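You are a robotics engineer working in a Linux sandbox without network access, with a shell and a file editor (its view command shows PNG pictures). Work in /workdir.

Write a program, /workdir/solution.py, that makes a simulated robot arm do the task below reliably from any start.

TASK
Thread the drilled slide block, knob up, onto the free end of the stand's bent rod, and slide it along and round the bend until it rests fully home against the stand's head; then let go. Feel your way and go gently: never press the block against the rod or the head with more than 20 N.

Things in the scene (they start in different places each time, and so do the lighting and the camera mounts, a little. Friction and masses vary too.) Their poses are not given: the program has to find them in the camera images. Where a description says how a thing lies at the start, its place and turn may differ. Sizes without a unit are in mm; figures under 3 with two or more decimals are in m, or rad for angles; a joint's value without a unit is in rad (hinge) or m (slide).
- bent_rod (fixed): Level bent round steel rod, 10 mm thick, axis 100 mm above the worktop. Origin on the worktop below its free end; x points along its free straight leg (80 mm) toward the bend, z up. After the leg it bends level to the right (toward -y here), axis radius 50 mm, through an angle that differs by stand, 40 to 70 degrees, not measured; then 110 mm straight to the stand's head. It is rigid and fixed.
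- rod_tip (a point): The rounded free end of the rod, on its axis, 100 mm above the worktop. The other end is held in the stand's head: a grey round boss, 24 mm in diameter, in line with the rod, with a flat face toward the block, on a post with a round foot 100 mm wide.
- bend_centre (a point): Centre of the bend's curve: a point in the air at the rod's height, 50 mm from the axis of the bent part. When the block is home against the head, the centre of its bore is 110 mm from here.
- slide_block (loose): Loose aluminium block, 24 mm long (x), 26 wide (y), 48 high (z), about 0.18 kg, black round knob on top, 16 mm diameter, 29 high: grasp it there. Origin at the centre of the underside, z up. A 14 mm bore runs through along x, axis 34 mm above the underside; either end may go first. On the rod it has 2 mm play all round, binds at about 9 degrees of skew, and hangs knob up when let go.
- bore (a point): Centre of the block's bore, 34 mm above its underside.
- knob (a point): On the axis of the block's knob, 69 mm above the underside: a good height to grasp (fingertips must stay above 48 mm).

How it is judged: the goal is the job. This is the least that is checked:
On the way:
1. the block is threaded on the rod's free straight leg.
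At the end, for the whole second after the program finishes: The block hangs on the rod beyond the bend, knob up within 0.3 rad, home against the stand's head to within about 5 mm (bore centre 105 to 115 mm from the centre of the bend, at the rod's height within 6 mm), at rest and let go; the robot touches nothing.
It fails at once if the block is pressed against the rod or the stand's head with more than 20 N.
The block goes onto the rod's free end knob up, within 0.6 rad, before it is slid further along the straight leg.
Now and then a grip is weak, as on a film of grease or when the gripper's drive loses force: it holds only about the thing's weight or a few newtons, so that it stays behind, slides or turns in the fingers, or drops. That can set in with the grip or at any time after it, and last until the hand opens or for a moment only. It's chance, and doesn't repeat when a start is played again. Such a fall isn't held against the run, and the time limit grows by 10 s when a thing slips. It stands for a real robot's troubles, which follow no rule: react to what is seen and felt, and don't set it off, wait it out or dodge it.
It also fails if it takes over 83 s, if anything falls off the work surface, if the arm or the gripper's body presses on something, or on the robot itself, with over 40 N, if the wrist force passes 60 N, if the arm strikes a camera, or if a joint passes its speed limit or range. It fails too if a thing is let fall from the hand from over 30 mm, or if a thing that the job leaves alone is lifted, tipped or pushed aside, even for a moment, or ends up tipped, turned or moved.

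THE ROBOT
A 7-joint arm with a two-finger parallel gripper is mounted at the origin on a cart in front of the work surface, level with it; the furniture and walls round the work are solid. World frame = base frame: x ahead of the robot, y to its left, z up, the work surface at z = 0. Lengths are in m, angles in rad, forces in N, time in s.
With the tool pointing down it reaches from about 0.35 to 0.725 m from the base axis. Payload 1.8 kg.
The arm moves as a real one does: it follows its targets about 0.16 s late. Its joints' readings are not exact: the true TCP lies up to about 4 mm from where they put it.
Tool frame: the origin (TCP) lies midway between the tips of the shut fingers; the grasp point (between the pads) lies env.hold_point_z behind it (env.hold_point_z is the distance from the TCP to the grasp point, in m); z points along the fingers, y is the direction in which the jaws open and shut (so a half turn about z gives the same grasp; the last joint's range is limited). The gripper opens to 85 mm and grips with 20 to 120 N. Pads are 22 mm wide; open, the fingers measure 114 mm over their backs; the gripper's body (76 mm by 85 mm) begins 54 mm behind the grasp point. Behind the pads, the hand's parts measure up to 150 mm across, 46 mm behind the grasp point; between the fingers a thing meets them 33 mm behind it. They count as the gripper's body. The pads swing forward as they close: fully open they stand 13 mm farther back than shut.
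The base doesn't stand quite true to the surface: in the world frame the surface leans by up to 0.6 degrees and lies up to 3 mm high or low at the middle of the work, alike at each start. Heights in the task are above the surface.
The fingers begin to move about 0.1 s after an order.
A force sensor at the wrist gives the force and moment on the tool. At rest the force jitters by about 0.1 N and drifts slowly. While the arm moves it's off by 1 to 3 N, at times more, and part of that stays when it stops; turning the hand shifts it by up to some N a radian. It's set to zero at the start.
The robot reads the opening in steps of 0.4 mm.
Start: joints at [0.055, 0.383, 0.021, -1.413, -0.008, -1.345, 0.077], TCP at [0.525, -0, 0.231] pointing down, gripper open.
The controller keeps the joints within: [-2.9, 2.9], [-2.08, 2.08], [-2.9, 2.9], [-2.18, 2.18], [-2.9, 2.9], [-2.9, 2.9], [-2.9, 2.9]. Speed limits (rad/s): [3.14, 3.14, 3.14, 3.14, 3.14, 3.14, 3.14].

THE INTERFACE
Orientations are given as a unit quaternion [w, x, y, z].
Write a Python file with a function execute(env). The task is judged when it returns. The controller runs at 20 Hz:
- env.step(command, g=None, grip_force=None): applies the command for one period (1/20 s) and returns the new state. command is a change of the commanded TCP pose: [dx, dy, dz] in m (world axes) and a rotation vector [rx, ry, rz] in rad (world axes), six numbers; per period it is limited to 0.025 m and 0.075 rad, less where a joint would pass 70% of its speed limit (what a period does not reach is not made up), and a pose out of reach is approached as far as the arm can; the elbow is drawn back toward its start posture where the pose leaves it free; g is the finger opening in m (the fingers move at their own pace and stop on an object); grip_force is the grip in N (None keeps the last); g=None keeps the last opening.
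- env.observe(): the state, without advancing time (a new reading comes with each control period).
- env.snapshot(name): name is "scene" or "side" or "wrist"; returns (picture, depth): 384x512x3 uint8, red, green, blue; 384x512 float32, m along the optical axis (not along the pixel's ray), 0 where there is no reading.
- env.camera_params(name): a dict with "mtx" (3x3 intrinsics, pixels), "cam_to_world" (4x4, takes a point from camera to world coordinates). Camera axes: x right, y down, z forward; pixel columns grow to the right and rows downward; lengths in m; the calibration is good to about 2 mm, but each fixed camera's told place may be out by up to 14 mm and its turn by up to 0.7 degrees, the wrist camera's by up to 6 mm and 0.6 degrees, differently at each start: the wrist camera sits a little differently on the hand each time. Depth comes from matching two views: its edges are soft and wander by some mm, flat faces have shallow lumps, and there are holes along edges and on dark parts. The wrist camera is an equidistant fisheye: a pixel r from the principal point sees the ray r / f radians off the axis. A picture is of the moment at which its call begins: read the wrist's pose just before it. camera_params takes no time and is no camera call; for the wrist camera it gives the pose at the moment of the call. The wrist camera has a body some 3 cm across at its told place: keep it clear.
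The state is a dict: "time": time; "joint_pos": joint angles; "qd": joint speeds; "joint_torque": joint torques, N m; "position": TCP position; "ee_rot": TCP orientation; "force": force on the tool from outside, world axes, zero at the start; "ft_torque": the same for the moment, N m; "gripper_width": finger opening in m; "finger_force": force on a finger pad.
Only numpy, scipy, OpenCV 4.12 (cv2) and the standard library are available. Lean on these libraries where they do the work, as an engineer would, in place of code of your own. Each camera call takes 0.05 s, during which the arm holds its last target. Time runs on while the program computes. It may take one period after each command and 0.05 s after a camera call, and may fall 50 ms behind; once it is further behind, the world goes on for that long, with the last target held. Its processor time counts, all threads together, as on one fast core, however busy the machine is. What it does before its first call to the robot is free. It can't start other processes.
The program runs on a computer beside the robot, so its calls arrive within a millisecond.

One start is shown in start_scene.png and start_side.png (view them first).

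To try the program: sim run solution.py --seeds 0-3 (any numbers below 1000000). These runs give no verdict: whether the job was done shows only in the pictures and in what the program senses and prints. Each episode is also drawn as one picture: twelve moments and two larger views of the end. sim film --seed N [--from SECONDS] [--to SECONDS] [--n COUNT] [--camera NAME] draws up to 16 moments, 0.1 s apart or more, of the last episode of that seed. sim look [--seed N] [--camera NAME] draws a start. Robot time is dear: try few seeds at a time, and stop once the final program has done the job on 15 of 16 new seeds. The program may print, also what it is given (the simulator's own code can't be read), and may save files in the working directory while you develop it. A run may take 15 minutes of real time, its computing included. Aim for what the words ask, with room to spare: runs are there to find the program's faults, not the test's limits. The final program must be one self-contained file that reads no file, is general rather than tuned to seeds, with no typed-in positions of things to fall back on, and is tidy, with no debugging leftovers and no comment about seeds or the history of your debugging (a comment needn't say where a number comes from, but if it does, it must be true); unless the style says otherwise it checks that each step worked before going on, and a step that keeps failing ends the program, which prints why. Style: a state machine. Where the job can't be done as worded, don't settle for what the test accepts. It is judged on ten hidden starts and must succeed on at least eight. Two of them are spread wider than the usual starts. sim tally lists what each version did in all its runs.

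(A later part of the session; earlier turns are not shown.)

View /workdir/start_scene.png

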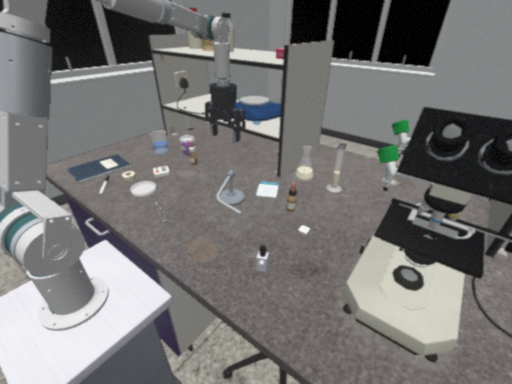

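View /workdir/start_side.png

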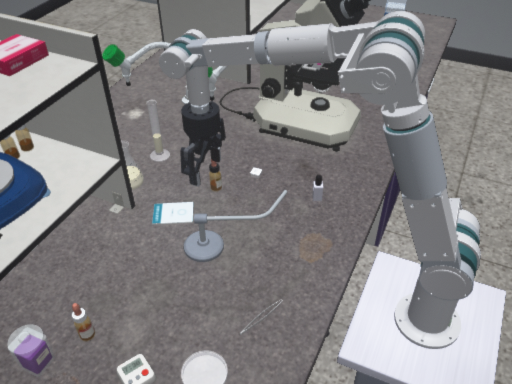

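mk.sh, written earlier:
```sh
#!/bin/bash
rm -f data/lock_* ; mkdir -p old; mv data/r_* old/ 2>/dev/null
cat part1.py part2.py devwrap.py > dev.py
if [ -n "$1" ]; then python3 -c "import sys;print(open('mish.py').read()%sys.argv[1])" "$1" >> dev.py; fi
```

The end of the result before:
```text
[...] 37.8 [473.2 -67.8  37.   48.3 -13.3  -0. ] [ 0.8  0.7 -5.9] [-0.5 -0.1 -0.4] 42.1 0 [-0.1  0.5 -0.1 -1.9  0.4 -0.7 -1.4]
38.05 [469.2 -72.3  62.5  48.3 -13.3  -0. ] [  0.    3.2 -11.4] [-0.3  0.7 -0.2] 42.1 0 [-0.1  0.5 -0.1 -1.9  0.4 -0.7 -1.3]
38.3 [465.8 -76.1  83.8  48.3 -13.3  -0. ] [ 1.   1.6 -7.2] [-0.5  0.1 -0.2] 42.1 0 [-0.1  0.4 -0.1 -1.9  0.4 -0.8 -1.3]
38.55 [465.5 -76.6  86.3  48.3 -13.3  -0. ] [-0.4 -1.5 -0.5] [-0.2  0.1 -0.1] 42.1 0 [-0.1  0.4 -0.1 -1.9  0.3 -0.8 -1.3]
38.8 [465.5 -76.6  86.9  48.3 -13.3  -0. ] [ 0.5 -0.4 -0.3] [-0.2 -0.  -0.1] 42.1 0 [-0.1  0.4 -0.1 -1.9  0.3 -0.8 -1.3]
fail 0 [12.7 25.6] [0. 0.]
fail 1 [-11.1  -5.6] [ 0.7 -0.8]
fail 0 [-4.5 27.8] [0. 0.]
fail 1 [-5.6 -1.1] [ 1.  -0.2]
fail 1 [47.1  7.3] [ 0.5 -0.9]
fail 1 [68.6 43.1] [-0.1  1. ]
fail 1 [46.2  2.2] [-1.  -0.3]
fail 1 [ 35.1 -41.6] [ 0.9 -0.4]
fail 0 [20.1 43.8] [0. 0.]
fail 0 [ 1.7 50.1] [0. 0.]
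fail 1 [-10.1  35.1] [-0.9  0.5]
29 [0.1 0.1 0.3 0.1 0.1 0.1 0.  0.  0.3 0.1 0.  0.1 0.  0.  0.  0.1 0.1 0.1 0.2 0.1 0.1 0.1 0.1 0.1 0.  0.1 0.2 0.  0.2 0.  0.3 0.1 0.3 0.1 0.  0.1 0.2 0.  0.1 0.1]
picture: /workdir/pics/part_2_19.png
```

```bash
cd /workdir; python3 - <<'E'
import pickle,glob,numpy as np
np.set_printoptions(precision=1,suppress=True)
sh,log=pickle.load(open('data/r_9751552323.pkl','rb'))
for l in log:
    if 34.6<l[0]['time']<35.3: print(round(l[0]['time'],2),l[0]['force'],round(l[0]['gripper_width']*1e3,1),round(l[0]['finger_force']))
E
cat part1.py part2.py > solution.py; awk 'length>110' solution.py; python3 -m pyflakes solution.py 2>&1 | head; sed -n 1,90p solution.py; sed -n '/^class Arm/,/def fetch(self/p' solution.py
```

```text
34.65 [-0.3  0.5 -2.6] 24.1 88
34.7 [-0.9 -0.1 -2.3] 24.1 88
34.75 [-0.7 -0.3 -2.8] 24.1 88
34.8 [-0.5 -0.3 -2.4] 24.1 88
34.85 [-0.3  0.6 -2.8] 24.1 88
34.9 [ 0.   0.8 -3.5] 25.5 31
34.95 [ 0.1  0.8 -1.1] 25.5 16
35.0 [-0.4  0.  -2.7] 23.4 89
35.05 [ 0.4 -2.5 -1.7] 23.4 89
35.1 [ 1.   1.4 -1.9] 23.4 90
35.15 [ 1.3  2.1 -1.9] 23.4 89
35.2 [ 0.   0.6 -1.9] 23.4 89
35.25 [-1.4  1.1 -2.1] 23.4 89
            if within_reach(hand) and way_is_clear([hand, level(0.07 * Z) @ hand], self.things_around(), 0.012):
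"""Thread the slide block onto the bent rod and slide it home against the stand's head.

The wrist camera does all the seeing. It sees the held block and the rod in the same picture, so
the errors of the arm and of the camera's mount largely cancel; the wrist force corrects the rest.
The job is a state machine (class Job): each state checks its outcome and names the next state.

A pose is [x, y, z, yaw, pitch, roll]. The hand's frame is the tool frame turned half round its
x axis, so that z is up and all angles are zero when the fingers point down, camera ahead.
"""
from collections import Counter, deque
from contextlib import suppress
from dataclasses import dataclass, replace
from itertools import product

import cv2
import numpy as np
from scipy.optimize import least_squares
from scipy.spatial import cKDTree
from scipy.spatial.transform import Rotation

X, Y, Z = np.eye(3)

# The rod and the block (m).
ROD_HEIGHT, ROD_RADIUS = 0.100, 0.005
FREE_LEG, BEND_RADIUS, LAST_LEG = 0.080, 0.050, 0.110
BLOCK_HALF = np.array([0.012, 0.013, 0.024])
BODY_TOP, KNOB_TOP, KNOB_RADIUS = 0.048, 0.077, 0.008
BORE_HEIGHT, BORE_RADIUS = 0.034, 0.007
PLAY = BORE_RADIUS - ROD_RADIUS
BLOCK_WEIGHT = 1.8          # N

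# The hand and its motion.
PERIOD = 0.05
OPENING = 0.042             # finger opening round the knob
EMPTY_WIDTH = 0.008         # fingers closer than this hold nothing
GRIP_FORCE = 90.0
BUMP_FORCE = 10.0           # stops a move through free space
GRASP_HEIGHT = 0.052        # fingertips above the block's underside
HOVER_HEIGHT = 0.125        # fingertips above the block's underside while looking at it
WRIST_LENGTH = 0.32         # roughly, from the fingertips back to the wrist
WRIST_ROOM = 0.12           # kept between the wrist and the furniture when the hand is tilted
HAND_BOXES = [              # centre and half size, in the hand's frame
    ([0, 0, 0.020], [0.012, 0.040, 0.020]),         # fingers
    ([0, 0, 0.060], [0.020, 0.070, 0.022]),         # linkage
    ([0, 0, 0.160], [0.043, 0.043, 0.088]),         # body
    ([0.070, -0.020, 0.150], [0.035, 0.025, 0.025]),  # camera
]
BLOCK_BOX = (KNOB_TOP / 2 * Z, [*BLOCK_HALF[:2], KNOB_TOP / 2])
LOOKOUTS = [(0.51, 0.0, 0.34), (0.50, -0.15, 0.32), (0.50, 0.15, 0.32), (0.40, 0.0, 0.32)]

# Sliding.
STAND_OFF = -0.026          # arc length of the bore when lined up in front of the tip
SAFELY_ON = 0.016           # arc length beyond which the block hangs when let go
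SLIDE_SPEED, FEEL_SPEED = 0.018, 0.008
FORCE_DEADBAND = 1.5        # sideways force that is put down to the sensor
HOME_FORCE = 3.0            # rise in resistance that marks the head
BLOCKED_FORCE = 6.0         # at which the block is no longer pushed on
JAM_FORCE = 9.0             # at which it is drawn back
COMPLIANCE = 3e-5           # sideways give per period, m per N

# Prior spreads for the fits.
STANDING = np.array([0.003, 0.003, 1e-5, 0.1, 1e-4, 1e-4])
HANGING = np.array([0.003, 0.003, 0.001, 0.1, 0.02, 0.1])
HELD = np.array([0.002, 0.002, 0.002, 0.08, 0.03, 1e-4])
ENOUGH_EDGE = 12            # edge points that must agree with a fit of the block
ROD_LOOSE = np.array([0.003, 0.003, 0.03, 0.02])
ROD_TIGHT = np.array([0.0003, 0.0003, 0.004, 0.002])

# Brightness, as shares of the table's.
DARK = 0.62                 # the knob and the fingers are darker than this
BLACK = 0.48                # the block's body is brighter than this

MAX_TRIES = 6               # of any one state


class Failure(Exception):
    """The job cannot go on."""


class Bump(Exception):
    """The hand met something on a move that should have been free."""


class WeakGrip(Exception):
    """The fingers have lost most of their force."""


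class Dropped(Exception):
    """The fingers have shut on nothing."""

class Arm:
    """Motion, touch and pictures. 'target' is the pose at which the hand will come to rest."""
    FLIP = Rotation.from_euler("x", np.pi)

    def __init__(self, env):
        self.env = env
        self.state = env.observe()
        self.target = pose_of(self.hand)
        self.orders = deque([np.zeros(3)], maxlen=3)    # steps that the arm has yet to follow
        self.forces = deque([self.state["force"]], maxlen=4)
        self.camera_offset = np.zeros(3)
        self.holding = self.grip_firm = False
        self.rays = None

    @property
    def hand(self):
        frame = level(self.state["position"])
        frame[:3, :3] = (Rotation.from_quat(np.roll(self.state["ee_rot"], -1)) * self.FLIP).as_matrix()
        return frame

    @property
    def mean_force(self):
        return np.mean(self.forces, axis=0)

    def step(self, pose, **fingers):
        turn = Rotation.from_euler("ZYX", pose[3:]) * Rotation.from_euler("ZYX", self.target[3:]).inv()
        self.orders.append(pose[:3] - self.target[:3])
        self.state = self.env.step(np.r_[self.orders[-1], turn.as_rotvec()], **fingers)
        self.target = np.array(pose)
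        self.forces.append(self.state["force"])
        if self.holding and self.state["gripper_width"] < EMPTY_WIDTH:
            self.holding = False
            raise Dropped
        was_firm = self.grip_firm
        self.grip_firm = self.holding and self.state["finger_force"] > 0.3 * GRIP_FORCE
        if self.holding and was_firm and not self.grip_firm:
            raise WeakGrip

    def wait(self, seconds):
        for _ in range(round(seconds / PERIOD)):
            self.step(self.target)

    def move(self, frame, speed=0.2, exact=False, limit=BUMP_FORCE):
        """Move smoothly to a frame; if exact, also see that the hand comes to rest there."""
        start, goal = self.target, pose_of(frame)
        distance, turn = np.linalg.norm(goal[:3] - start[:3]), np.linalg.norm(goal[3:] - start[3:])
        duration = max(distance / speed, turn / 0.9, 3.2 * np.sqrt(distance), 0.15)
        before = self.mean_force
        for share in np.linspace(0, 1, int(duration / PERIOD) + 2)[1:]:
            self.step(start + (goal - start) * share ** 2 * (3 - 2 * share))
            force = self.state["force"]
            if np.linalg.norm(force - before) > limit and np.linalg.norm(force) > np.linalg.norm(before):
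                self.give_way(force - before)
                raise Bump
        if exact and not self.settle():
            self.move(frame)
            self.wait(0.3)

    def give_way(self, force):
        """Stop where the hand is and retreat a little with the force on it."""
        self.step(np.r_[self.state["position"] + 0.001 * unit(force), self.target[3:]])
        self.wait(0.25)

    def shift(self, vector, **how):
        self.move(level(vector) @ matrix(self.target), **how)

    def settle(self, tolerance=0.005):
        """Wait for the hand, touching nothing, to come to rest. Returns whether it is on target.

        If it is not, the controller has dropped part of an order, and the target is put right."""
        recent = deque(maxlen=4)
        for _ in range(20):
            self.step(self.target)
            recent.append(pose_of(self.hand))
            error = np.mean(recent, axis=0) - self.target
            miss = np.linalg.norm(error[:3])
            still = len(recent) == 4 and np.ptp(recent, axis=0)[:3].max() < 0.0007
            if still and not 0.0015 < miss < tolerance:
                break
        on_target = miss < tolerance and np.linalg.norm(error[3:]) < 0.03
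        if not on_target:
            self.target = self.target + error
        return on_target

    def trim(self, axes):
        """While moving slowly and freely, draw the target toward the hand along these axes."""
        error = self.state["position"] + np.sum(self.orders, axis=0) - self.target[:3]
        self.target[:3] += 0.04 * axes @ (error @ axes)

    def feel_down(self, depth, speed):
        """Lower the hand until it touches, then ease off. Returns whether it touched."""
        free = self.mean_force[2]
        for _ in range(int(depth / speed / PERIOD)):
            self.step(self.target - np.r_[speed * PERIOD * Z, 0, 0, 0])
            if self.state["force"][2] - free > 2.5:
                self.step(self.target + np.r_[4 * speed * PERIOD * Z, 0, 0, 0])
                return True
        return False

    def fingers(self, opening, wait=True):
        """Order a finger opening; returns the width at which the fingers stop."""
        self.holding = False
        self.step(self.target, g=opening, grip_force=GRIP_FORCE)
        widths = deque(maxlen=3)
        for count in range(30 if wait else 0):
            self.step(self.target)
            widths.append(self.state["gripper_width"])
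            if count > 4 and np.ptp(widths) < 0.0005:
                break
        return self.state["gripper_width"]

    def furniture(self):
        """Points of the tall things round the work, from the fixed cameras; the arm is left out."""
        clouds = []
        for name in ("scene", "side"):
            params, depth = self.env.camera_params(name), self.env.snapshot(name)[1]
            smooth = (depth > 0) & (cv2.morphologyEx(depth, cv2.MORPH_GRADIENT, np.ones((3, 3))) < 0.03)
            rows, cols = np.nonzero(smooth[::3, ::3])
            rays = np.c_[3 * cols, 3 * rows, np.ones(len(rows))] @ np.linalg.inv(params["mtx"]).T
            clouds.append(to_world(params["cam_to_world"], rays * depth[3 * rows, 3 * cols, None]))
        points = np.vstack(clouds)
        arm = np.linspace([-0.05, 0], self.target[:2], 12)
        return points[(points[:, 2] > 0.14) & (cKDTree(arm).query(points[:, :2])[0] > 0.19)]

    def look(self):
        self.state = self.env.observe()
        params, hand = self.env.camera_params("wrist"), self.hand
        image, depth = self.env.snapshot("wrist")
        if self.rays is None:
            self.rays = fisheye_rays(params["mtx"], depth.shape)
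        camera = level(hand[:3, :3] @ self.camera_offset) @ params["cam_to_world"]
        return View(image, depth, params["mtx"], self.rays, camera, hand)


# ---------------------------------------------------------------- the job

class Job:
    """The state machine. A state is a method that returns the next state, or None when done.

    survey > inspect > touch_knob > grasp > carry > line_up > slide > release > verify
    After a slip: set_down or release, then search and, as need be, fetch or regrasp."""

    def __init__(self, env):
        self.arm = Arm(env)
        self.rod = None
        self.block = None           # last known frame of the block
        self.grip = None            # frame of the held block in the hand
        self.s = STAND_OFF          # how far along the rod the block is
        self.obstacles = np.empty((0, 3))
        self.furniture = None
        self.xy_calibrated = self.z_calibrated = False
        self.free_force = None      # what the sensor reads with the block held clear of everything

    def run(self):
        state, tries = self.survey, Counter()
        while state is not None:
            tries[state.__name__] += 1
            if tries[state.__name__] > MAX_TRIES:
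                raise Failure(f"step '{state.__name__}' keeps failing")
            self.report(state.__name__)
            try:
                state = state()
            except Dropped:
                self.report("the block has left the fingers")
                self.block = self.arm.hand @ self.grip
                state = self.search
            except WeakGrip:
                self.report("the grip has gone weak")
                state = self.recover
            except Bump:
                self.report("unexpected contact")
                state = self.recover

    def report(self, text):
        print(f"{self.arm.state['time']:5.1f} s  {text}")

    # ---- finding the block and picking it up

    def survey(self):
        """Find the rod, the block and whatever else stands on the table."""
        self.arm.fingers(OPENING, wait=False)
        self.furniture = cKDTree(self.arm.furniture())
        views = []
        for position in LOOKOUTS:
            self.arm.move(level(position))
            self.arm.settle(tolerance=0.0)
            views.append(self.arm.look())
            self.rod = self.rod or find_rod(views[-1])
            if self.block is None:
                self.block = self.choose_block(views[-1], position)
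            if self.rod and self.block is not None:
                for view in views:
                    self.note_obstacles(view)
                return self.inspect if is_standing(self.block) else self.fetch
        raise Failure(f"cannot find the {'block' if self.rod else 'rod'}")

    def note_obstacles(self, view):
        points = things_on_table(view)
        s, offset = self.rod.locate(points)
        rod = (np.abs(offset) < 0.018) & (s > -0.018) & (s < self.rod.length) & (points[:, 2] > 0.04)
        block = box_distance(to_local(self.block, points), *BLOCK_BOX) < 0.020
        self.obstacles = np.vstack([self.obstacles, points[~rod & ~block]])

    @staticmethod
    def choose_block(view, near):
        return min(find_blocks_on_table(view), default=None,
                   key=lambda block: np.linalg.norm(block[:2, 3] - near[:2]))

    def things_around(self):
        """Obstacle points, the rod's axis among them."""
        return np.vstack([self.obstacles, self.rod.at(np.arange(0, self.rod.length, 0.004))[0]])

    def table_at(self, point):
        return np.r_[point[:2], np.r_[point[:2], 1] @ self.rod.table]

    def view_block(self, yaw):
        """Measure the standing block from above, the hand at this yaw. None if it isn't seen."""
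        self.arm.move(level(self.block[:3, 3] + HOVER_HEIGHT * Z, yaw))
        self.arm.wait(0.3)
        view = self.arm.look()
        block = self.choose_block(view, self.block[:3, 3])
        if block is None or not is_standing(block):
            return None
        block = measure_standing_block(view, block)
        if block is None:
            return None
        self.block = block
        return view

    def grasp_yaw(self):
        """The hand's yaw for a grasp with the bore ahead; None if there is no room for one."""
        yaws = wrap(pose_of(self.block)[3] + np.array([0, np.pi]))
        middle = (self.rod.heading + self.arm.target[3]) / 2 - 0.3
        for yaw in sorted(yaws, key=lambda angle: abs(angle - middle)):
            hand = level(self.block[:3, 3] + GRASP_HEIGHT * Z, yaw)
            if within_reach(hand) and way_is_clear([hand, level(0.07 * Z) @ hand], self.things_around(), 0.012):
                return yaw
        return None
< truncated lines 343-356 >
..., :2])
                places.append(self.block[:2, 3])
            offset = np.linalg.solve(turns[0] - turns[1], places[1] - places[0])
            if np.linalg.norm(offset) > 0.015:
                return self.inspect
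            self.arm.camera_offset[:2] = offset
            self.block = level([*(turns[1] @ offset), 0]) @ self.block
            self.rod = self.rod.nudged(np.r_[offset, 0, 0], Z)
            self.xy_calibrated = True
        yaw = self.grasp_yaw()
        if yaw is None:
            return self.fetch
        self.block = level(self.block[:3, 3], yaw)
        return self.grasp if self.z_calibrated else self.touch_knob

    def touch_knob(self):
        """Touch the knob's top with the shut fingers, which gives the camera's height error."""
        self.arm.fingers(0.0, wait=False)
        self.arm.move(self.block @ level((KNOB_TOP + 0.011) * Z), exact=True)
        if not self.arm.feel_down(0.022, 0.010):
            self.arm.fingers(OPENING, wait=False)
            return self.inspect
        error = self.arm.state["position"][2] - KNOB_TOP - self.block[2, 3]
        self.arm.camera_offset[2] = error
        self.block = level(error * Z) @ self.block
        self.rod = replace(self.rod, table=tuple(np.add(self.rod.table, error * Z)))
        self.z_calibrated = True
        self.arm.shift(0.006 * Z)
        self.arm.wait(0.15)
        return self.grasp

    def take_knob(self):
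        """Close the fingers on the knob and measure the grip. Returns whether that worked."""
        if self.arm.state["gripper_width"] < OPENING - 0.005:
            self.arm.fingers(OPENING)
        above = self.block @ level((KNOB_TOP + 0.008) * Z)
        if np.linalg.norm(self.arm.target[:3] - above[:3, 3]) > 0.008:
            self.arm.move(above)
        self.arm.move(self.block @ level(GRASP_HEIGHT * Z), speed=0.06, exact=True)
        self.free_force = self.arm.mean_force - BLOCK_WEIGHT * Z
        if not EMPTY_WIDTH < self.arm.fingers(0.0) < 2.5 * KNOB_RADIUS:
            return False
        self.arm.holding = True
        self.grip = level(-GRASP_HEIGHT * Z)
        grip = self.see_grip(self.arm.look(), search=True)
        if grip is not None:
            self.grip = grip
        return grip is not None

    def see_grip(self, view, search=False):
        """The held block's frame in the hand; None if it isn't about where it was."""
        block = view.hand @ self.grip
        if search:
            block = search_block(view, block, np.radians(np.arange(-18, 19, 6)))
            block, _ = fit_block(view, block, 2 * HELD)
        block, agreeing = fit_block(view, block, HELD)
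        return np.linalg.inv(view.hand) @ block if agreeing >= ENOUGH_EDGE else None

    def grip_is_sound(self, grip):
        """Whether the block still sits deep and straight enough in the fingers to be threaded."""
        if grip is None:
            return False
        shift, turn = displacement(level(-GRASP_HEIGHT * Z), grip)
        return shift < 0.009 and turn < 0.25 and grip[2, 2] > np.cos(0.12)

    def grasp(self):
        """Grasp the standing block, bore ahead, and check that it comes up with the hand."""
        if not self.take_knob():
            return self.search
        self.arm.shift(0.014 * Z)
        self.arm.wait(0.25)
        view = self.arm.look()
        grip = self.see_grip(view, search=True)
        if grip is None or displacement(self.grip, grip)[0] > 0.002:
            self.report("the block slips in the fingers")
            return self.set_down
        if not self.arm.grip_firm:
            self.report("the grip is weak")
            return self.set_down
        if bore_evidence(view, view.hand @ grip) < 0.1:
            self.report("the bore does not face ahead")
            return self.set_down
        return self.carry

    # ---- threading and sliding

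    def s_of(self, block):
        return float(self.rod.locate(to_world(block, BORE_HEIGHT * Z))[0])

    def hand_for(self, s):
        return self.rod.block_at(s) @ np.linalg.inv(self.grip)

    def carry(self):
        """Bring the block in front of the rod's tip, over whatever stands in the way."""
        self.s = STAND_OFF
        here, there = matrix(self.arm.target), self.hand_for(STAND_OFF - 0.004)
        path = np.linspace(here[:2, 3], there[:2, 3], 30)
        things = self.things_around()
        near = np.linalg.norm(things[:, None, :2] - path, axis=2).min(axis=1) < 0.027
        height = max(there[2, 3], things[near, 2].max(initial=0) + 0.020 - self.grip[2, 3])
        self.arm.move(level((height - here[2, 3]) * Z) @ here)
        if height > there[2, 3]:
            self.arm.move(level((height - there[2, 3]) * Z) @ there, speed=0.13)
        self.arm.move(there, speed=0.13)
        return self.line_up

    def line_up(self):
        """Measure the rod and the held block in one picture, and put the bore on the rod's axis."""
        self.arm.settle()
        for _ in range(4):
            view = self.arm.look()
            grip = self.see_grip(view, search=True)
            if not self.grip_is_sound(grip):
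                self.report("the block has slipped in the fingers")
                return self.set_down
            steady = displacement(self.grip, grip)[0] < 0.0015
            self.grip = grip
            if not self.see_rod(view, 0.008):
                continue
            self.s = min(self.s_of(view.hand @ grip), STAND_OFF)
            shift, turn = displacement(view.hand @ grip, self.rod.block_at(self.s))
            if steady and shift < 0.003 and turn < 0.06:
                self.free_force = self.arm.mean_force
                return self.slide
            self.arm.move(self.hand_for(self.s), speed=0.015)
            self.arm.wait(0.3)
        self.report("cannot line the bore up with the rod")
        return self.set_down

    def see_rod(self, view, start):
        rod = replace(self.rod, table=view.table)
        rod, _ = fit_rod_to_cloud(rod, view.points[rod_level_mask(view)].astype(float), start)
        for _ in range(2):
            rod = rod and fit_rod_to_edges(view, rod, start, ROD_LOOSE)
        self.rod = rod or self.rod
        return rod is not None

    def track(self, first_grip):
        """Update the rod and the grip from a new picture. Returns whether the grip has held."""
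        view = self.arm.look()
        grip = self.see_grip(view)
        if grip is None:
            return False
        shift, turn = displacement(first_grip, grip)
        if shift > 0.003 or turn > 0.13:
            return False
        self.grip = matrix(0.7 * pose_of(self.grip) + 0.3 * pose_of(grip))
        ahead = max(self.s + BLOCK_HALF[0] + 0.008, 0.008)
        self.rod = fit_rod_to_edges(view, self.rod, ahead, ROD_TIGHT) or self.rod
        return True

    def slide(self):
        """Follow the rod to the head, giving way to sideways forces and slowing as they grow."""
        arm, first_grip = self.arm, self.grip
        give = np.zeros(2)          # offset from the seen axis: left, up
        drag = deque([0.0], maxlen=20)
        speed, doubts, stalled = 0.0, 0, 0
        for count in range(1200):
            near_head = self.s > self.rod.home - 0.009      # where the head hides the block's front
            if doubts or count % 6 == 5 and not near_head:
                doubts = 0 if self.track(first_grip) else doubts + 1
                if doubts > 1:
                    self.report("the block has slipped in the fingers")
                    return self.recover
            axes = self.rod.block_at(self.s)[:3, :3]
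            force = (arm.state["force"] - self.free_force) @ axes
            resistance, side = -force[0], force[1:]
            at_head = self.s > self.rod.home - 0.005
            if at_head and resistance - np.median(drag) > HOME_FORCE:
                arm.shift(-0.002 * axes[:, 0])
                return self.release
            if self.s > self.rod.home + 0.006:
                self.report("no firm stop felt at the head")
                return self.release
            if not at_head:
                drag.append(resistance)

            pressure = np.linalg.norm(side)
            if pressure > FORCE_DEADBAND:
                give = np.clip(give + COMPLIANCE * side * (1 - FORCE_DEADBAND / pressure), -0.006, 0.006)
            else:
                arm.trim(axes[:, 1:])
            entering = STAND_OFF < self.s < -0.004
            wanted = FEEL_SPEED if entering or near_head else SLIDE_SPEED
            wanted *= np.clip((BLOCKED_FORCE - max(resistance, 0.7 * pressure)) / 3.0, -0.5, 1.0)
            speed = min(0.0 if doubts else wanted, speed + 0.002)
            stalled = stalled + 1 if speed < 0.002 else 0
            if stalled > 30 or np.linalg.norm(force) > JAM_FORCE:
                arm.give_way(axes @ force)
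                return self.unjam
            self.s += speed * PERIOD

            goal = pose_of(level(axes[:, 1:] @ give) @ self.hand_for(self.s))
            limit = np.array([0.0015, 0.0015, 0.0004, 0.03, 0.005, 0.005])
            arm.step(arm.target + np.clip(goal - arm.target, -limit, limit))
        raise Failure("the block makes no headway along the rod")

    def unjam(self):
        """The block won't go on: measure afresh, in front of the tip or after letting it hang."""
        if self.s_of(self.arm.hand @ self.grip) > SAFELY_ON:
            return self.release
        self.creep_to(STAND_OFF - 0.004)
        return self.line_up

    def creep_to(self, s):
        """Move straight along the free leg, stopping at any resistance."""
        distance = s - self.s_of(matrix(self.arm.target) @ self.grip)
        self.arm.shift(distance * self.rod.block_at(0.0)[:3, 0], speed=0.012, limit=BLOCKED_FORCE)
        self.s = s

    def release(self):
        """Lower the block until the rod bears it, and let go."""
        arm = self.arm
        for _ in range(6):
            if arm.state["force"][2] - self.free_force[2] > BLOCK_WEIGHT / 2:
                break
            arm.step(arm.target - np.r_[PLAY / 7 * Z, 0, 0, 0])
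        arm.wait(0.15)
        self.block = self.rod.block_at(self.s)
        arm.fingers(OPENING)
        return self.verify

    def verify(self):
        """Rise clear of the block and see whether it hangs home against the head."""
        self.rise()
        self.arm.wait(0.3)
        view = self.arm.look()
        block = find_block_on_rod(view, self.rod)
        if block is None or not self.measure_hanging_block(view, block):
            return self.search
        gap = self.rod.home - self.s
        self.report(f"the block hangs {1000 * gap:.1f} mm from home")
        return None if gap < 0.003 else self.regrasp

    # ---- getting the block back after a slip

    def rise(self):
        height = self.rod.at(0.0)[0][2] + 0.065
        if self.arm.target[2] < height:
            self.arm.shift((height - self.arm.target[2]) * Z)

    def measure_hanging_block(self, view, block):
        block = search_block(view, block, np.radians([-8, 0, 8]))
        block, agreeing = fit_block(view, block, HANGING)
        if agreeing < ENOUGH_EDGE:
            return False
        self.s = self.s_of(block)
        self.block = level(to_world(block, BORE_HEIGHT * Z) - BORE_HEIGHT * Z, pose_of(block)[3])
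        return True

    def recover(self):
        """Part with the block in the safest way at hand."""
        if not self.arm.holding:
            return self.search
        self.arm.wait(0.15)
        if self.s > STAND_OFF:
            self.s = self.s_of(self.arm.hand @ self.grip)
        if PLAY < self.s < SAFELY_ON:
            with suppress(Bump):
                self.creep_to(SAFELY_ON)
        if self.s >= SAFELY_ON:
            return self.release
        if self.s > STAND_OFF:
            self.creep_to(STAND_OFF)
        return self.set_down

    def free_spots(self, near, room):
        """Handy places on the table, nearest first, with this much room from all tall things."""
        steps = np.arange(-0.21, 0.22, 0.015)
        spots = np.array([[x, y] for x in steps for y in steps]) + near[:2]
        things, radius = self.things_around(), np.linalg.norm(spots, axis=1)
        free = (radius > 0.38) & (radius < 0.65) & (spots[:, 0] > 0.30)
        free &= cKDTree(things[:, :2]).query(spots)[0] > 0.040
        free &= cKDTree(things[things[:, 2] > 0.06, :2]).query(spots)[0] > room
        return [self.table_at(spot) for spot in
                sorted(spots[free], key=lambda spot: np.linalg.norm(spot - near[:2]))]

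    def set_down(self):
        """Stand the block on the table nearby, so that it can be gripped anew."""
        arm, things = self.arm, self.things_around()
        grip = self.see_grip(arm.look(), search=True)
        self.grip = self.grip if grip is None else grip
        hand = matrix(arm.target)
        block = hand @ self.grip
        spot = self.table_at(block[:3, 3])
        height = block[2, 3] - spot[2]
        if height > 0.025:
            margin = min(0.006, clearance(hand, things, self.grip) - 0.001)
            for spot in self.free_spots(spot, 0.040):
                over = level(spot + height * Z, pose_of(block)[3]) @ np.linalg.inv(self.grip)
                if (way_is_clear([hand, over], things, margin, self.grip)
                        and way_is_clear([over, level(-height * Z) @ over], things, 0.020)):
                    break
            else:
                raise Failure("there is no room to put the block down")
            arm.move(over)
            arm.shift((0.014 - height) * Z, speed=0.06)
            arm.wait(0.2)
        arm.feel_down(0.030, 0.018)
        self.block = level(spot)
        arm.wait(0.15)
        arm.fingers(OPENING)
        return self.search

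    def search(self):
        """Look for the block where it was last, on the rod and on the table, then farther afield."""
        arm = self.arm
        arm.fingers(OPENING)
        self.rise()
        last = self.block[:3, 3]
        overhead = last[:2] * min(1.0, 0.55 / np.linalg.norm(last[:2]))
        places = [None, level([*overhead, 0.24], arm.target[3])] + [level(p) for p in LOOKOUTS]
        for place in places:
            if place is not None:
                arm.move(place)
            arm.settle()
            view = arm.look()
            block = find_block_on_rod(view, self.rod)
            if block is not None and self.measure_hanging_block(view, block):
                return self.regrasp
            block = self.choose_block(view, last)
            if block is not None:
                self.block, self.s = block, STAND_OFF
                return self.inspect if is_standing(block) else self.fetch
        raise Failure("cannot find the block again")

    def regrasp(self):
        """Take the knob of the block that hangs on the rod."""
        if not self.take_knob():
            return self.search
        self.arm.move(self.hand_for(self.s), speed=0.01)
        self.arm.wait(0.35)
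        return self.slide

    def fetch(self):
```

```bash
cd /workdir; python3 - <<'E'
def sub(s,a,b):
    assert s.count(a)==1,(s.count(a),a)
    return s.replace(a,b)
s=open('part2.py').read()
s=sub(s,'''    def rise(self):
        height = self.rod.at(0.0)[0][2] + 0.065
''','''    def rise(self):
        """Bring the fingers above the hanging block's knob; a low, tilted hand first backs out."""
        hand, height = matrix(self.arm.target), self.rod.at(0.0)[0][2] + 0.065
        if hand[2, 2] < 0.98 and hand[2, 3] < 0.045:
            self.arm.move(hand @ level(0.045 * Z))
''')
s=sub(s,'''        things = self.things_around()
        near = np.linalg.norm(things[:, None, :2] - path, axis=2).min(axis=1) < 0.027
''','''        things = self.things_around()
        berth = np.where(np.arange(len(things)) < len(self.obstacles), 0.040, 0.027)    # clutter, rod
        near = cKDTree(path).query(things[:, :2])[0] < berth
''')
s=sub(s,"key=lambda block: np.linalg.norm(block[:2, 3] - near[:2]))","key=lambda block: (not is_standing(block), np.linalg.norm(block[:2, 3] - near[:2])))")
s=sub(s,'''            if within_reach(hand) and way_is_clear([hand, level(0.07 * Z) @ hand], self.things_around(), 0.012):''','''            way_up = [hand, level(0.07 * Z) @ hand]
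            if within_reach(hand) and way_is_clear(way_up, self.things_around(), 0.012):''')
s=sub(s,"if doubts or count % 6 == 5 and not near_head:","if doubts or (count % 6 == 5 and not near_head):")
s=sub(s,'''    def see_rod(self, view, start):
        rod = replace''','''    def see_rod(self, view):
        """Measure the rod afresh, from in front of its tip. Returns whether that worked."""
        start, rod = 0.008, replace''')
s=sub(s,"self.see_rod(view, 0.008)","self.see_rod(view)")
s=sub(s,'''    def note_obstacles(self, view):
''','''    def note_obstacles(self, view):
        """Remember what the view shows besides the rod and the block."""
''')
s=sub(s,'''    def measure_hanging_block(self, view, block):
''','''    def measure_hanging_block(self, view, block):
        """Refine the rough frame of the block on the rod. Returns whether that worked."""
''')
s=sub(s,'''    def hand_for(self, s):
''','''    def hand_for(self, s):
        """The hand's frame that centres the held block on the rod at s."""
''')
s=sub(s,'''    def look(self):
''','''    def look(self):
        """Take a wrist picture."""
''')
s=sub(s,'''    def step(self, pose, **fingers):
''','''    def step(self, pose, **fingers):
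        """One control period toward a pose, watching the grip while the block is held."""
''')
open('part2.py','w').write(s)
s=open('part1.py').read()
s=sub(s,'''The wrist camera does all the seeing. It sees the held block and the rod in the same picture, so
the errors of the arm and of the camera's mount largely cancel; the wrist force corrects the rest.
''','''The wrist camera sees the held block and the rod in the same picture, so the errors of the arm and
of the camera's mount largely cancel; the wrist force corrects the rest. The fixed cameras only map
the furniture.
''')
s=sub(s,"# Prior spreads for the fits.","# Prior spreads for the fits: of the block's pose, and of the rod's x, y, heading and bend.")
s=sub(s,"ENOUGH_EDGE = 12            # edge points that must agree with a fit of the block\n","")
s=sub(s,"0.004, 0.002])\n","0.004, 0.002])\nENOUGH_EDGE = 12            # edge points that must agree with a fit of the block\n")
s=sub(s,'LOOKOUTS = [(0.51, 0.0, 0.34), (0.50, -0.15, 0.32), (0.50, 0.15, 0.32), (0.40, 0.0, 0.32)]','LOOKOUTS = [                # hand positions from which the wrist camera overlooks the work\n    (0.51, 0.0, 0.34), (0.50, -0.15, 0.32), (0.50, 0.15, 0.32), (0.40, 0.0, 0.32)]')
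open('part1.py','w').write(s)
E
cat part1.py part2.py > solution.py; sim run solution.py --seeds 100-107
```

```text
seed 100: ran (37.05 s)
  peaks (forces smoothed over 0.04 s; joint_speed as a share of its limit): {'wrist_N': 6.7, 'joint_speed': 0.39}
  printed:
      0.0 s  survey
      1.6 s  inspect
      5.8 s  touch_knob
      9.6 s  grasp
     12.2 s  carry
     14.9 s  line_up
     15.4 s  slide
     34.1 s  release
     34.7 s  verify
     35.7 s  the block hangs 0.3 mm from home
    Done: the block hangs home against the head.
seed 101: ran (37.75 s)
  peaks (forces smoothed over 0.04 s; joint_speed as a share of its limit): {'wrist_N': 6.11, 'joint_speed': 0.38}
  printed:
      0.0 s  survey
      1.6 s  inspect
      5.8 s  touch_knob
      9.6 s  grasp
     12.2 s  carry
     14.3 s  line_up
     14.7 s  slide
     34.8 s  release
     35.4 s  verify
     36.4 s  the block hangs -0.2 mm from home
    Done: the block hangs home against the head.
seed 102: ran (36.55 s)
  peaks (forces smoothed over 0.04 s; joint_speed as a share of its limit): {'wrist_N': 5.49, 'joint_speed': 0.45}
  printed:
      0.0 s  survey
      1.6 s  inspect
      5.6 s  touch_knob
      9.2 s  grasp
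     11.8 s  carry
     13.8 s  line_up
     14.3 s  slide
     33.6 s  release
     34.2 s  verify
     35.2 s  the block hangs -1.1 mm from home
    Done: the block hangs home against the head.
seed 103: ran (39.35 s)
  peaks (forces smoothed over 0.04 s; joint_speed as a share of its limit): {'wrist_N': 8.16, 'joint_speed': 0.38}
  printed:
      0.0 s  survey
      1.6 s  inspect
      6.2 s  touch_knob
     10.3 s  grasp
     13.0 s  carry
     15.8 s  line_up
     16.8 s  slide
     36.2 s  no firm stop felt at the head
     36.2 s  release
     37.0 s  verify
     38.0 s  the block hangs -0.0 mm from home
    Done: the block hangs home against the head.
seed 104: ran (51.0 s)
  peaks (forces smoothed over 0.04 s; joint_speed as a share of its limit): {'wrist_N': 15.87, 'joint_speed': 0.39}
  printed:
      0.0 s  survey
      1.6 s  inspect
      5.8 s  touch_knob
      9.2 s  grasp
     11.8 s  the grip has gone weak
     11.8 s  recover
     11.9 s  set_down
     12.9 s  search
     14.7 s  inspect
     15.8 s  grasp
     17.9 s  the grip has gone weak
     17.9 s  recover
     18.1 s  set_down
     19.4 s  search
     21.2 s  inspect
     22.2 s  grasp
     25.0 s  carry
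     27.6 s  line_up
     28.1 s  slide
     48.0 s  release
     48.6 s  verify
     49.6 s  the block hangs -0.5 mm from home
    Done: the block hangs home against the head.
seed 105: ran (38.5 s)
  peaks (forces smoothed over 0.04 s; joint_speed as a share of its limit): {'wrist_N': 6.5, 'joint_speed': 0.39}
  printed:
      0.0 s  survey
      1.6 s  inspect
      5.8 s  touch_knob
      9.7 s  grasp
     12.3 s  carry
     15.2 s  line_up
     15.6 s  slide
     35.5 s  release
     36.1 s  verify
     37.1 s  the block hangs -0.1 mm from home
    Done: the block hangs home against the head.
seed 106: ran (40.35 s)
  peaks (forces smoothed over 0.04 s; joint_speed as a share of its limit): {'wrist_N': 9.68, 'joint_speed': 0.39}
  printed:
      0.0 s  survey
      1.6 s  inspect
      6.3 s  touch_knob
     11.7 s  grasp
     14.3 s  carry
     17.6 s  line_up
     18.1 s  slide
     37.1 s  release
     38.0 s  verify
     39.0 s  the block hangs 0.3 mm from home
    Done: the block hangs home against the head.
seed 107: ran (38.85 s)
  peaks (forces smoothed over 0.04 s; joint_speed as a share of its limit): {'wrist_N': 7.26, 'joint_speed': 0.39}
  printed:
      0.0 s  survey
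      1.6 s  inspect
      6.0 s  touch_knob
      9.1 s  grasp
     11.7 s  carry
     14.8 s  line_up
     15.8 s  slide
     35.6 s  release
     36.5 s  verify
     37.5 s  the block hangs -0.1 mm from home
    Done: the block hangs home against the head.
seed 100 drawn, picture: /workdir/pics/film_44_100.png
seed 101 drawn, picture: /workdir/pics/film_44_101.png
seed 102 drawn, picture: /workdir/pics/film_44_102.png
seed 103 drawn, picture: /workdir/pics/film_44_103.png
seed 104 drawn, picture: /workdir/pics/film_44_104.png
seed 105 drawn, picture: /workdir/pics/film_44_105.png
seed 106 drawn, picture: /workdir/pics/film_44_106.png
seed 107 drawn, picture: /workdir/pics/film_44_107.png
8 run
```

```bash
cd /workdir; sim run solution.py --seeds 108-115 | grep -v -E " s  (survey|touch_knob|carry|line_up|verify)$"; python3 - <<'E'
import cv2,glob,numpy as np
T=[]
for s in range(100,116):
    im=cv2.imread(sorted(glob.glob(f'pics/film_*_{s}.png'))[-1]);c=cv2.resize(im[830:1000,200:370],None,fx=2,fy=2,interpolation=cv2.INTER_CUBIC);cv2.putText(c,str(s),(5,20),0,.7,(0,255,255),2);T.append(c)
cv2.imwrite('pics/ends.png',np.vstack([np.hstack(T[i:i+4]) for i in range(0,16,4)]))
E
sim tally | tail -3
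```

View /workdir/pics/ends.png

```text
seed 108: ran (40.75 s)
  peaks (forces smoothed over 0.04 s; joint_speed as a share of its limit): {'wrist_N': 10.43, 'joint_speed': 0.39}
  printed:
      1.6 s  inspect
     10.9 s  grasp
     17.6 s  slide
     37.8 s  release
     39.4 s  the block hangs -0.3 mm from home
    Done: the block hangs home against the head.
seed 109: ran (37.15 s)
  peaks (forces smoothed over 0.04 s; joint_speed as a share of its limit): {'wrist_N': 6.56, 'joint_speed': 0.38}
  printed:
      1.6 s  inspect
      8.9 s  grasp
     14.8 s  slide
     34.2 s  release
     35.8 s  the block hangs -0.9 mm from home
    Done: the block hangs home against the head.
seed 110: ran (38.51 s, 0.06 s of it while the program computed)
  peaks (forces smoothed over 0.04 s; joint_speed as a share of its limit): {'wrist_N': 6.21, 'joint_speed': 0.38}
  printed:
      1.6 s  inspect
      9.9 s  grasp
     15.6 s  slide
     35.6 s  release
     37.2 s  the block hangs 0.2 mm from home
    Done: the block hangs home against the head.
seed 111: ran (43.6 s)
  peaks (forces smoothed over 0.04 s; joint_speed as a share of its limit): {'wrist_N': 10.3, 'joint_speed': 0.39}
  printed:
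      1.6 s  inspect
      9.5 s  grasp
     11.6 s  the grip has gone weak
     11.6 s  recover
     11.8 s  set_down
     13.0 s  search
     14.8 s  inspect
     15.8 s  grasp
     20.9 s  slide
     40.4 s  release
     42.2 s  the block hangs -0.8 mm from home
    Done: the block hangs home against the head.
seed 112: ran (40.05 s)
  peaks (forces smoothed over 0.04 s; joint_speed as a share of its limit): {'wrist_N': 6.09, 'joint_speed': 0.39}
  printed:
      1.6 s  inspect
     10.3 s  grasp
     16.8 s  slide
     37.1 s  release
     38.7 s  the block hangs 0.5 mm from home
    Done: the block hangs home against the head.
seed 113: ran (40.75 s)
  peaks (forces smoothed over 0.04 s; joint_speed as a share of its limit): {'wrist_N': 7.88, 'joint_speed': 0.38}
  printed:
      1.6 s  inspect
     10.9 s  grasp
     17.8 s  slide
     37.8 s  release
     39.4 s  the block hangs -0.8 mm from home
    Done: the block hangs home against the head.
seed 114: ran (43.95 s)
  peaks (forces smoothed over 0.04 s; joint_speed as a share of its limit): {'wrist_N': 7.95, 'joint_speed': 0.4}
  printed:
      1.6 s  inspect
      8.5 s  grasp
     10.8 s  the grip has gone weak
     10.8 s  recover
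     11.0 s  set_down
     12.6 s  search
     14.3 s  inspect
     15.3 s  grasp
     21.1 s  slide
     41.0 s  no firm stop felt at the head
     41.0 s  release
     42.6 s  the block hangs 0.0 mm from home
    Done: the block hangs home against the head.
seed 115: ran (40.9 s)
  peaks (forces smoothed over 0.04 s; joint_speed as a share of its limit): {'wrist_N': 9.42, 'joint_speed': 0.4}
  printed:
      1.6 s  inspect
     10.5 s  grasp
     17.5 s  slide
     38.0 s  release
     39.5 s  the block hangs -0.1 mm from home
    Done: the block hangs home against the head.
seed 108 drawn, picture: /workdir/pics/film_52_108.png
seed 109 drawn, picture: /workdir/pics/film_52_109.png
seed 110 drawn, picture: /workdir/pics/film_52_110.png
seed 111 drawn, picture: /workdir/pics/film_52_111.png
seed 112 drawn, picture: /workdir/pics/film_52_112.png
seed 113 drawn, picture: /workdir/pics/film_52_113.png
seed 114 drawn, picture: /workdir/pics/film_52_114.png
seed 115 drawn, picture: /workdir/pics/film_52_115.png
8 run
version 8, dev.py: 4 runs, on seeds 13-14,17-18; peak wrist force 9 N, highest fall 37 mm, largest shift of a thing to be left alone 0 mm
version 9, dev.py: 2 runs, on seeds 17,19; peak wrist force 13 N, highest fall 40 mm, largest shift of a thing to be left alone 0 mm
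version 10, solution.py as it stands: 16 runs, on seeds 100-115; peak wrist force 16 N, highest fall 1 mm, largest shift of a thing to be left alone 0 mm
```

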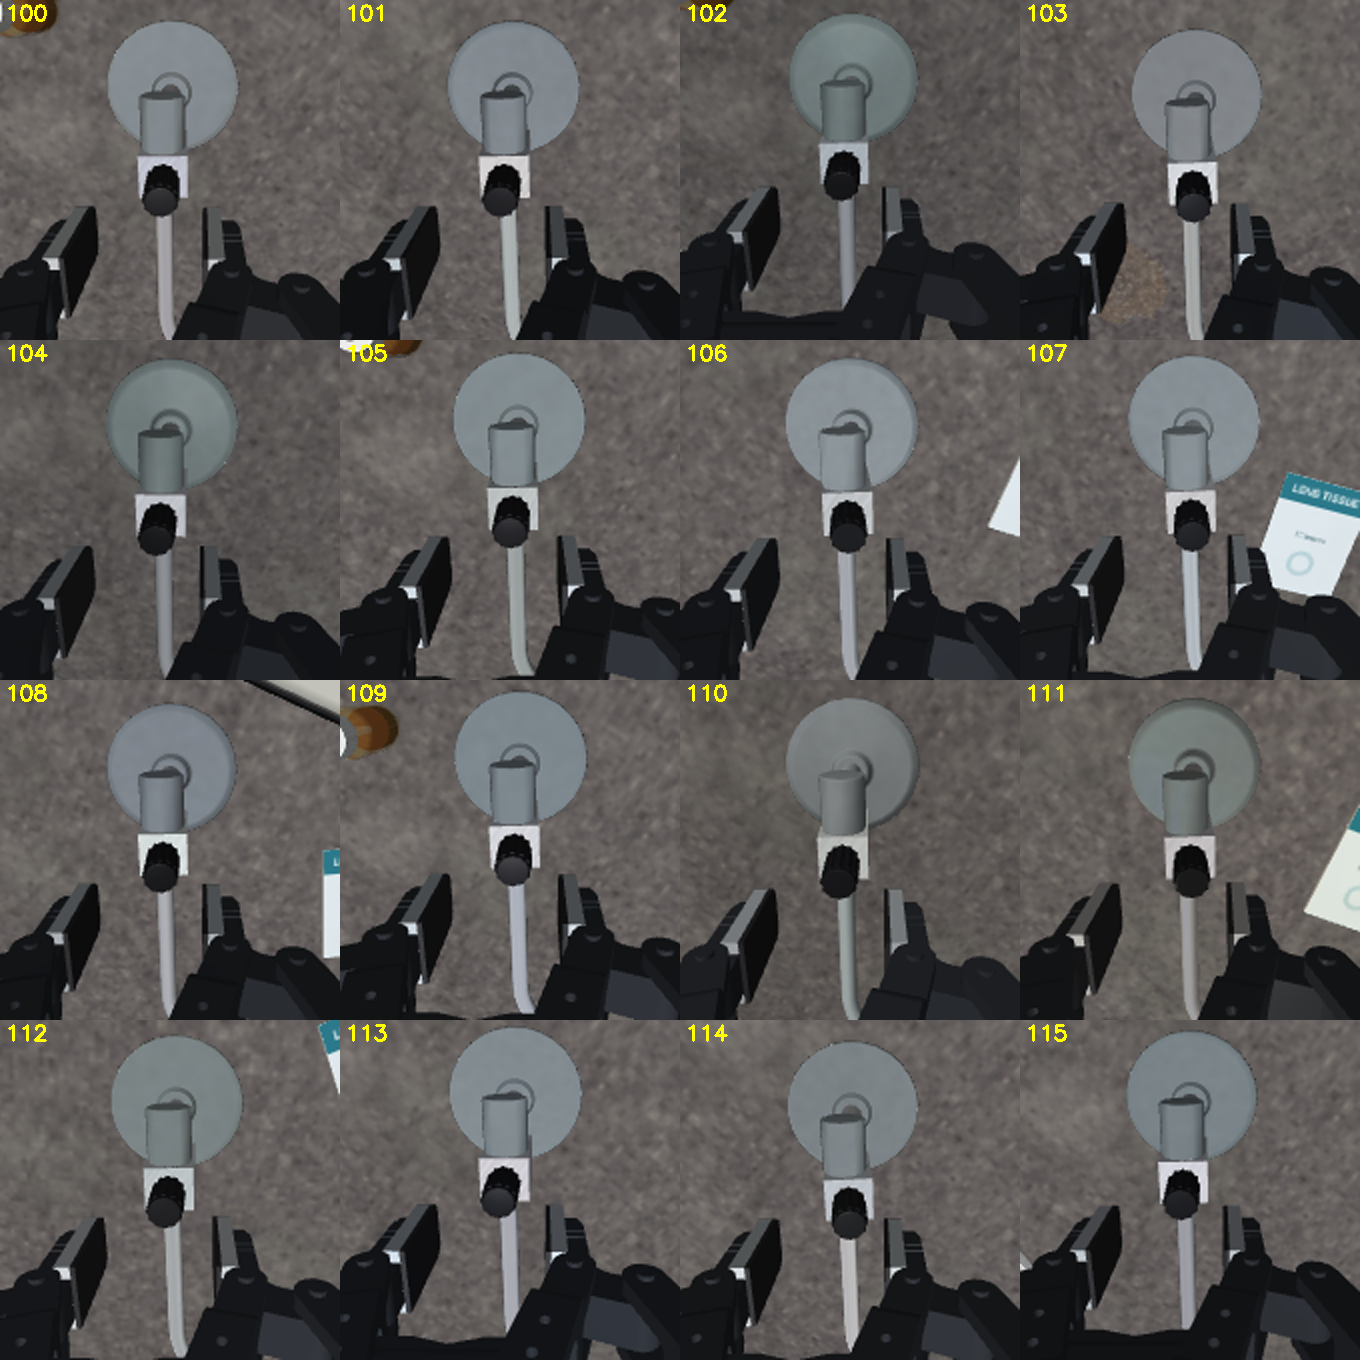

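```bash
cd /workdir; python3 - <<'E'
import ast,re
s=open('solution.py').read();t=ast.parse(s)
names={n.name for n in ast.walk(t) if isinstance(n,(ast.FunctionDef,ast.ClassDef))}|{n.id for n in ast.walk(t) if isinstance(n,ast.Name)}|{a.name for n in ast.walk(t) if isinstance(n,ast.ImportFrom) for a in n.names}
print('used once:',[n for n in names if len(re.findall(r'\b%s\b'%n,s))==1]);print(len(s.splitlines()),re.findall(r'seed|open\(|pickle|debug',s))
E
mkdir -p dev; mv cap*.py v*.py t?.py plot.py part?.py mish.py dev.py devwrap.py mk.sh data old dev/; rm -rf __pycache__; ls; sim tally | tail -1
```

```text
used once: ['execute']
1284 []
dev
pics
solution.py
start_scene.png
start_side.png
version 10, solution.py as it stands: 16 runs, on seeds 100-115; peak wrist force 16 N, highest fall 1 mm, largest shift of a thing to be left alone 0 mm
```

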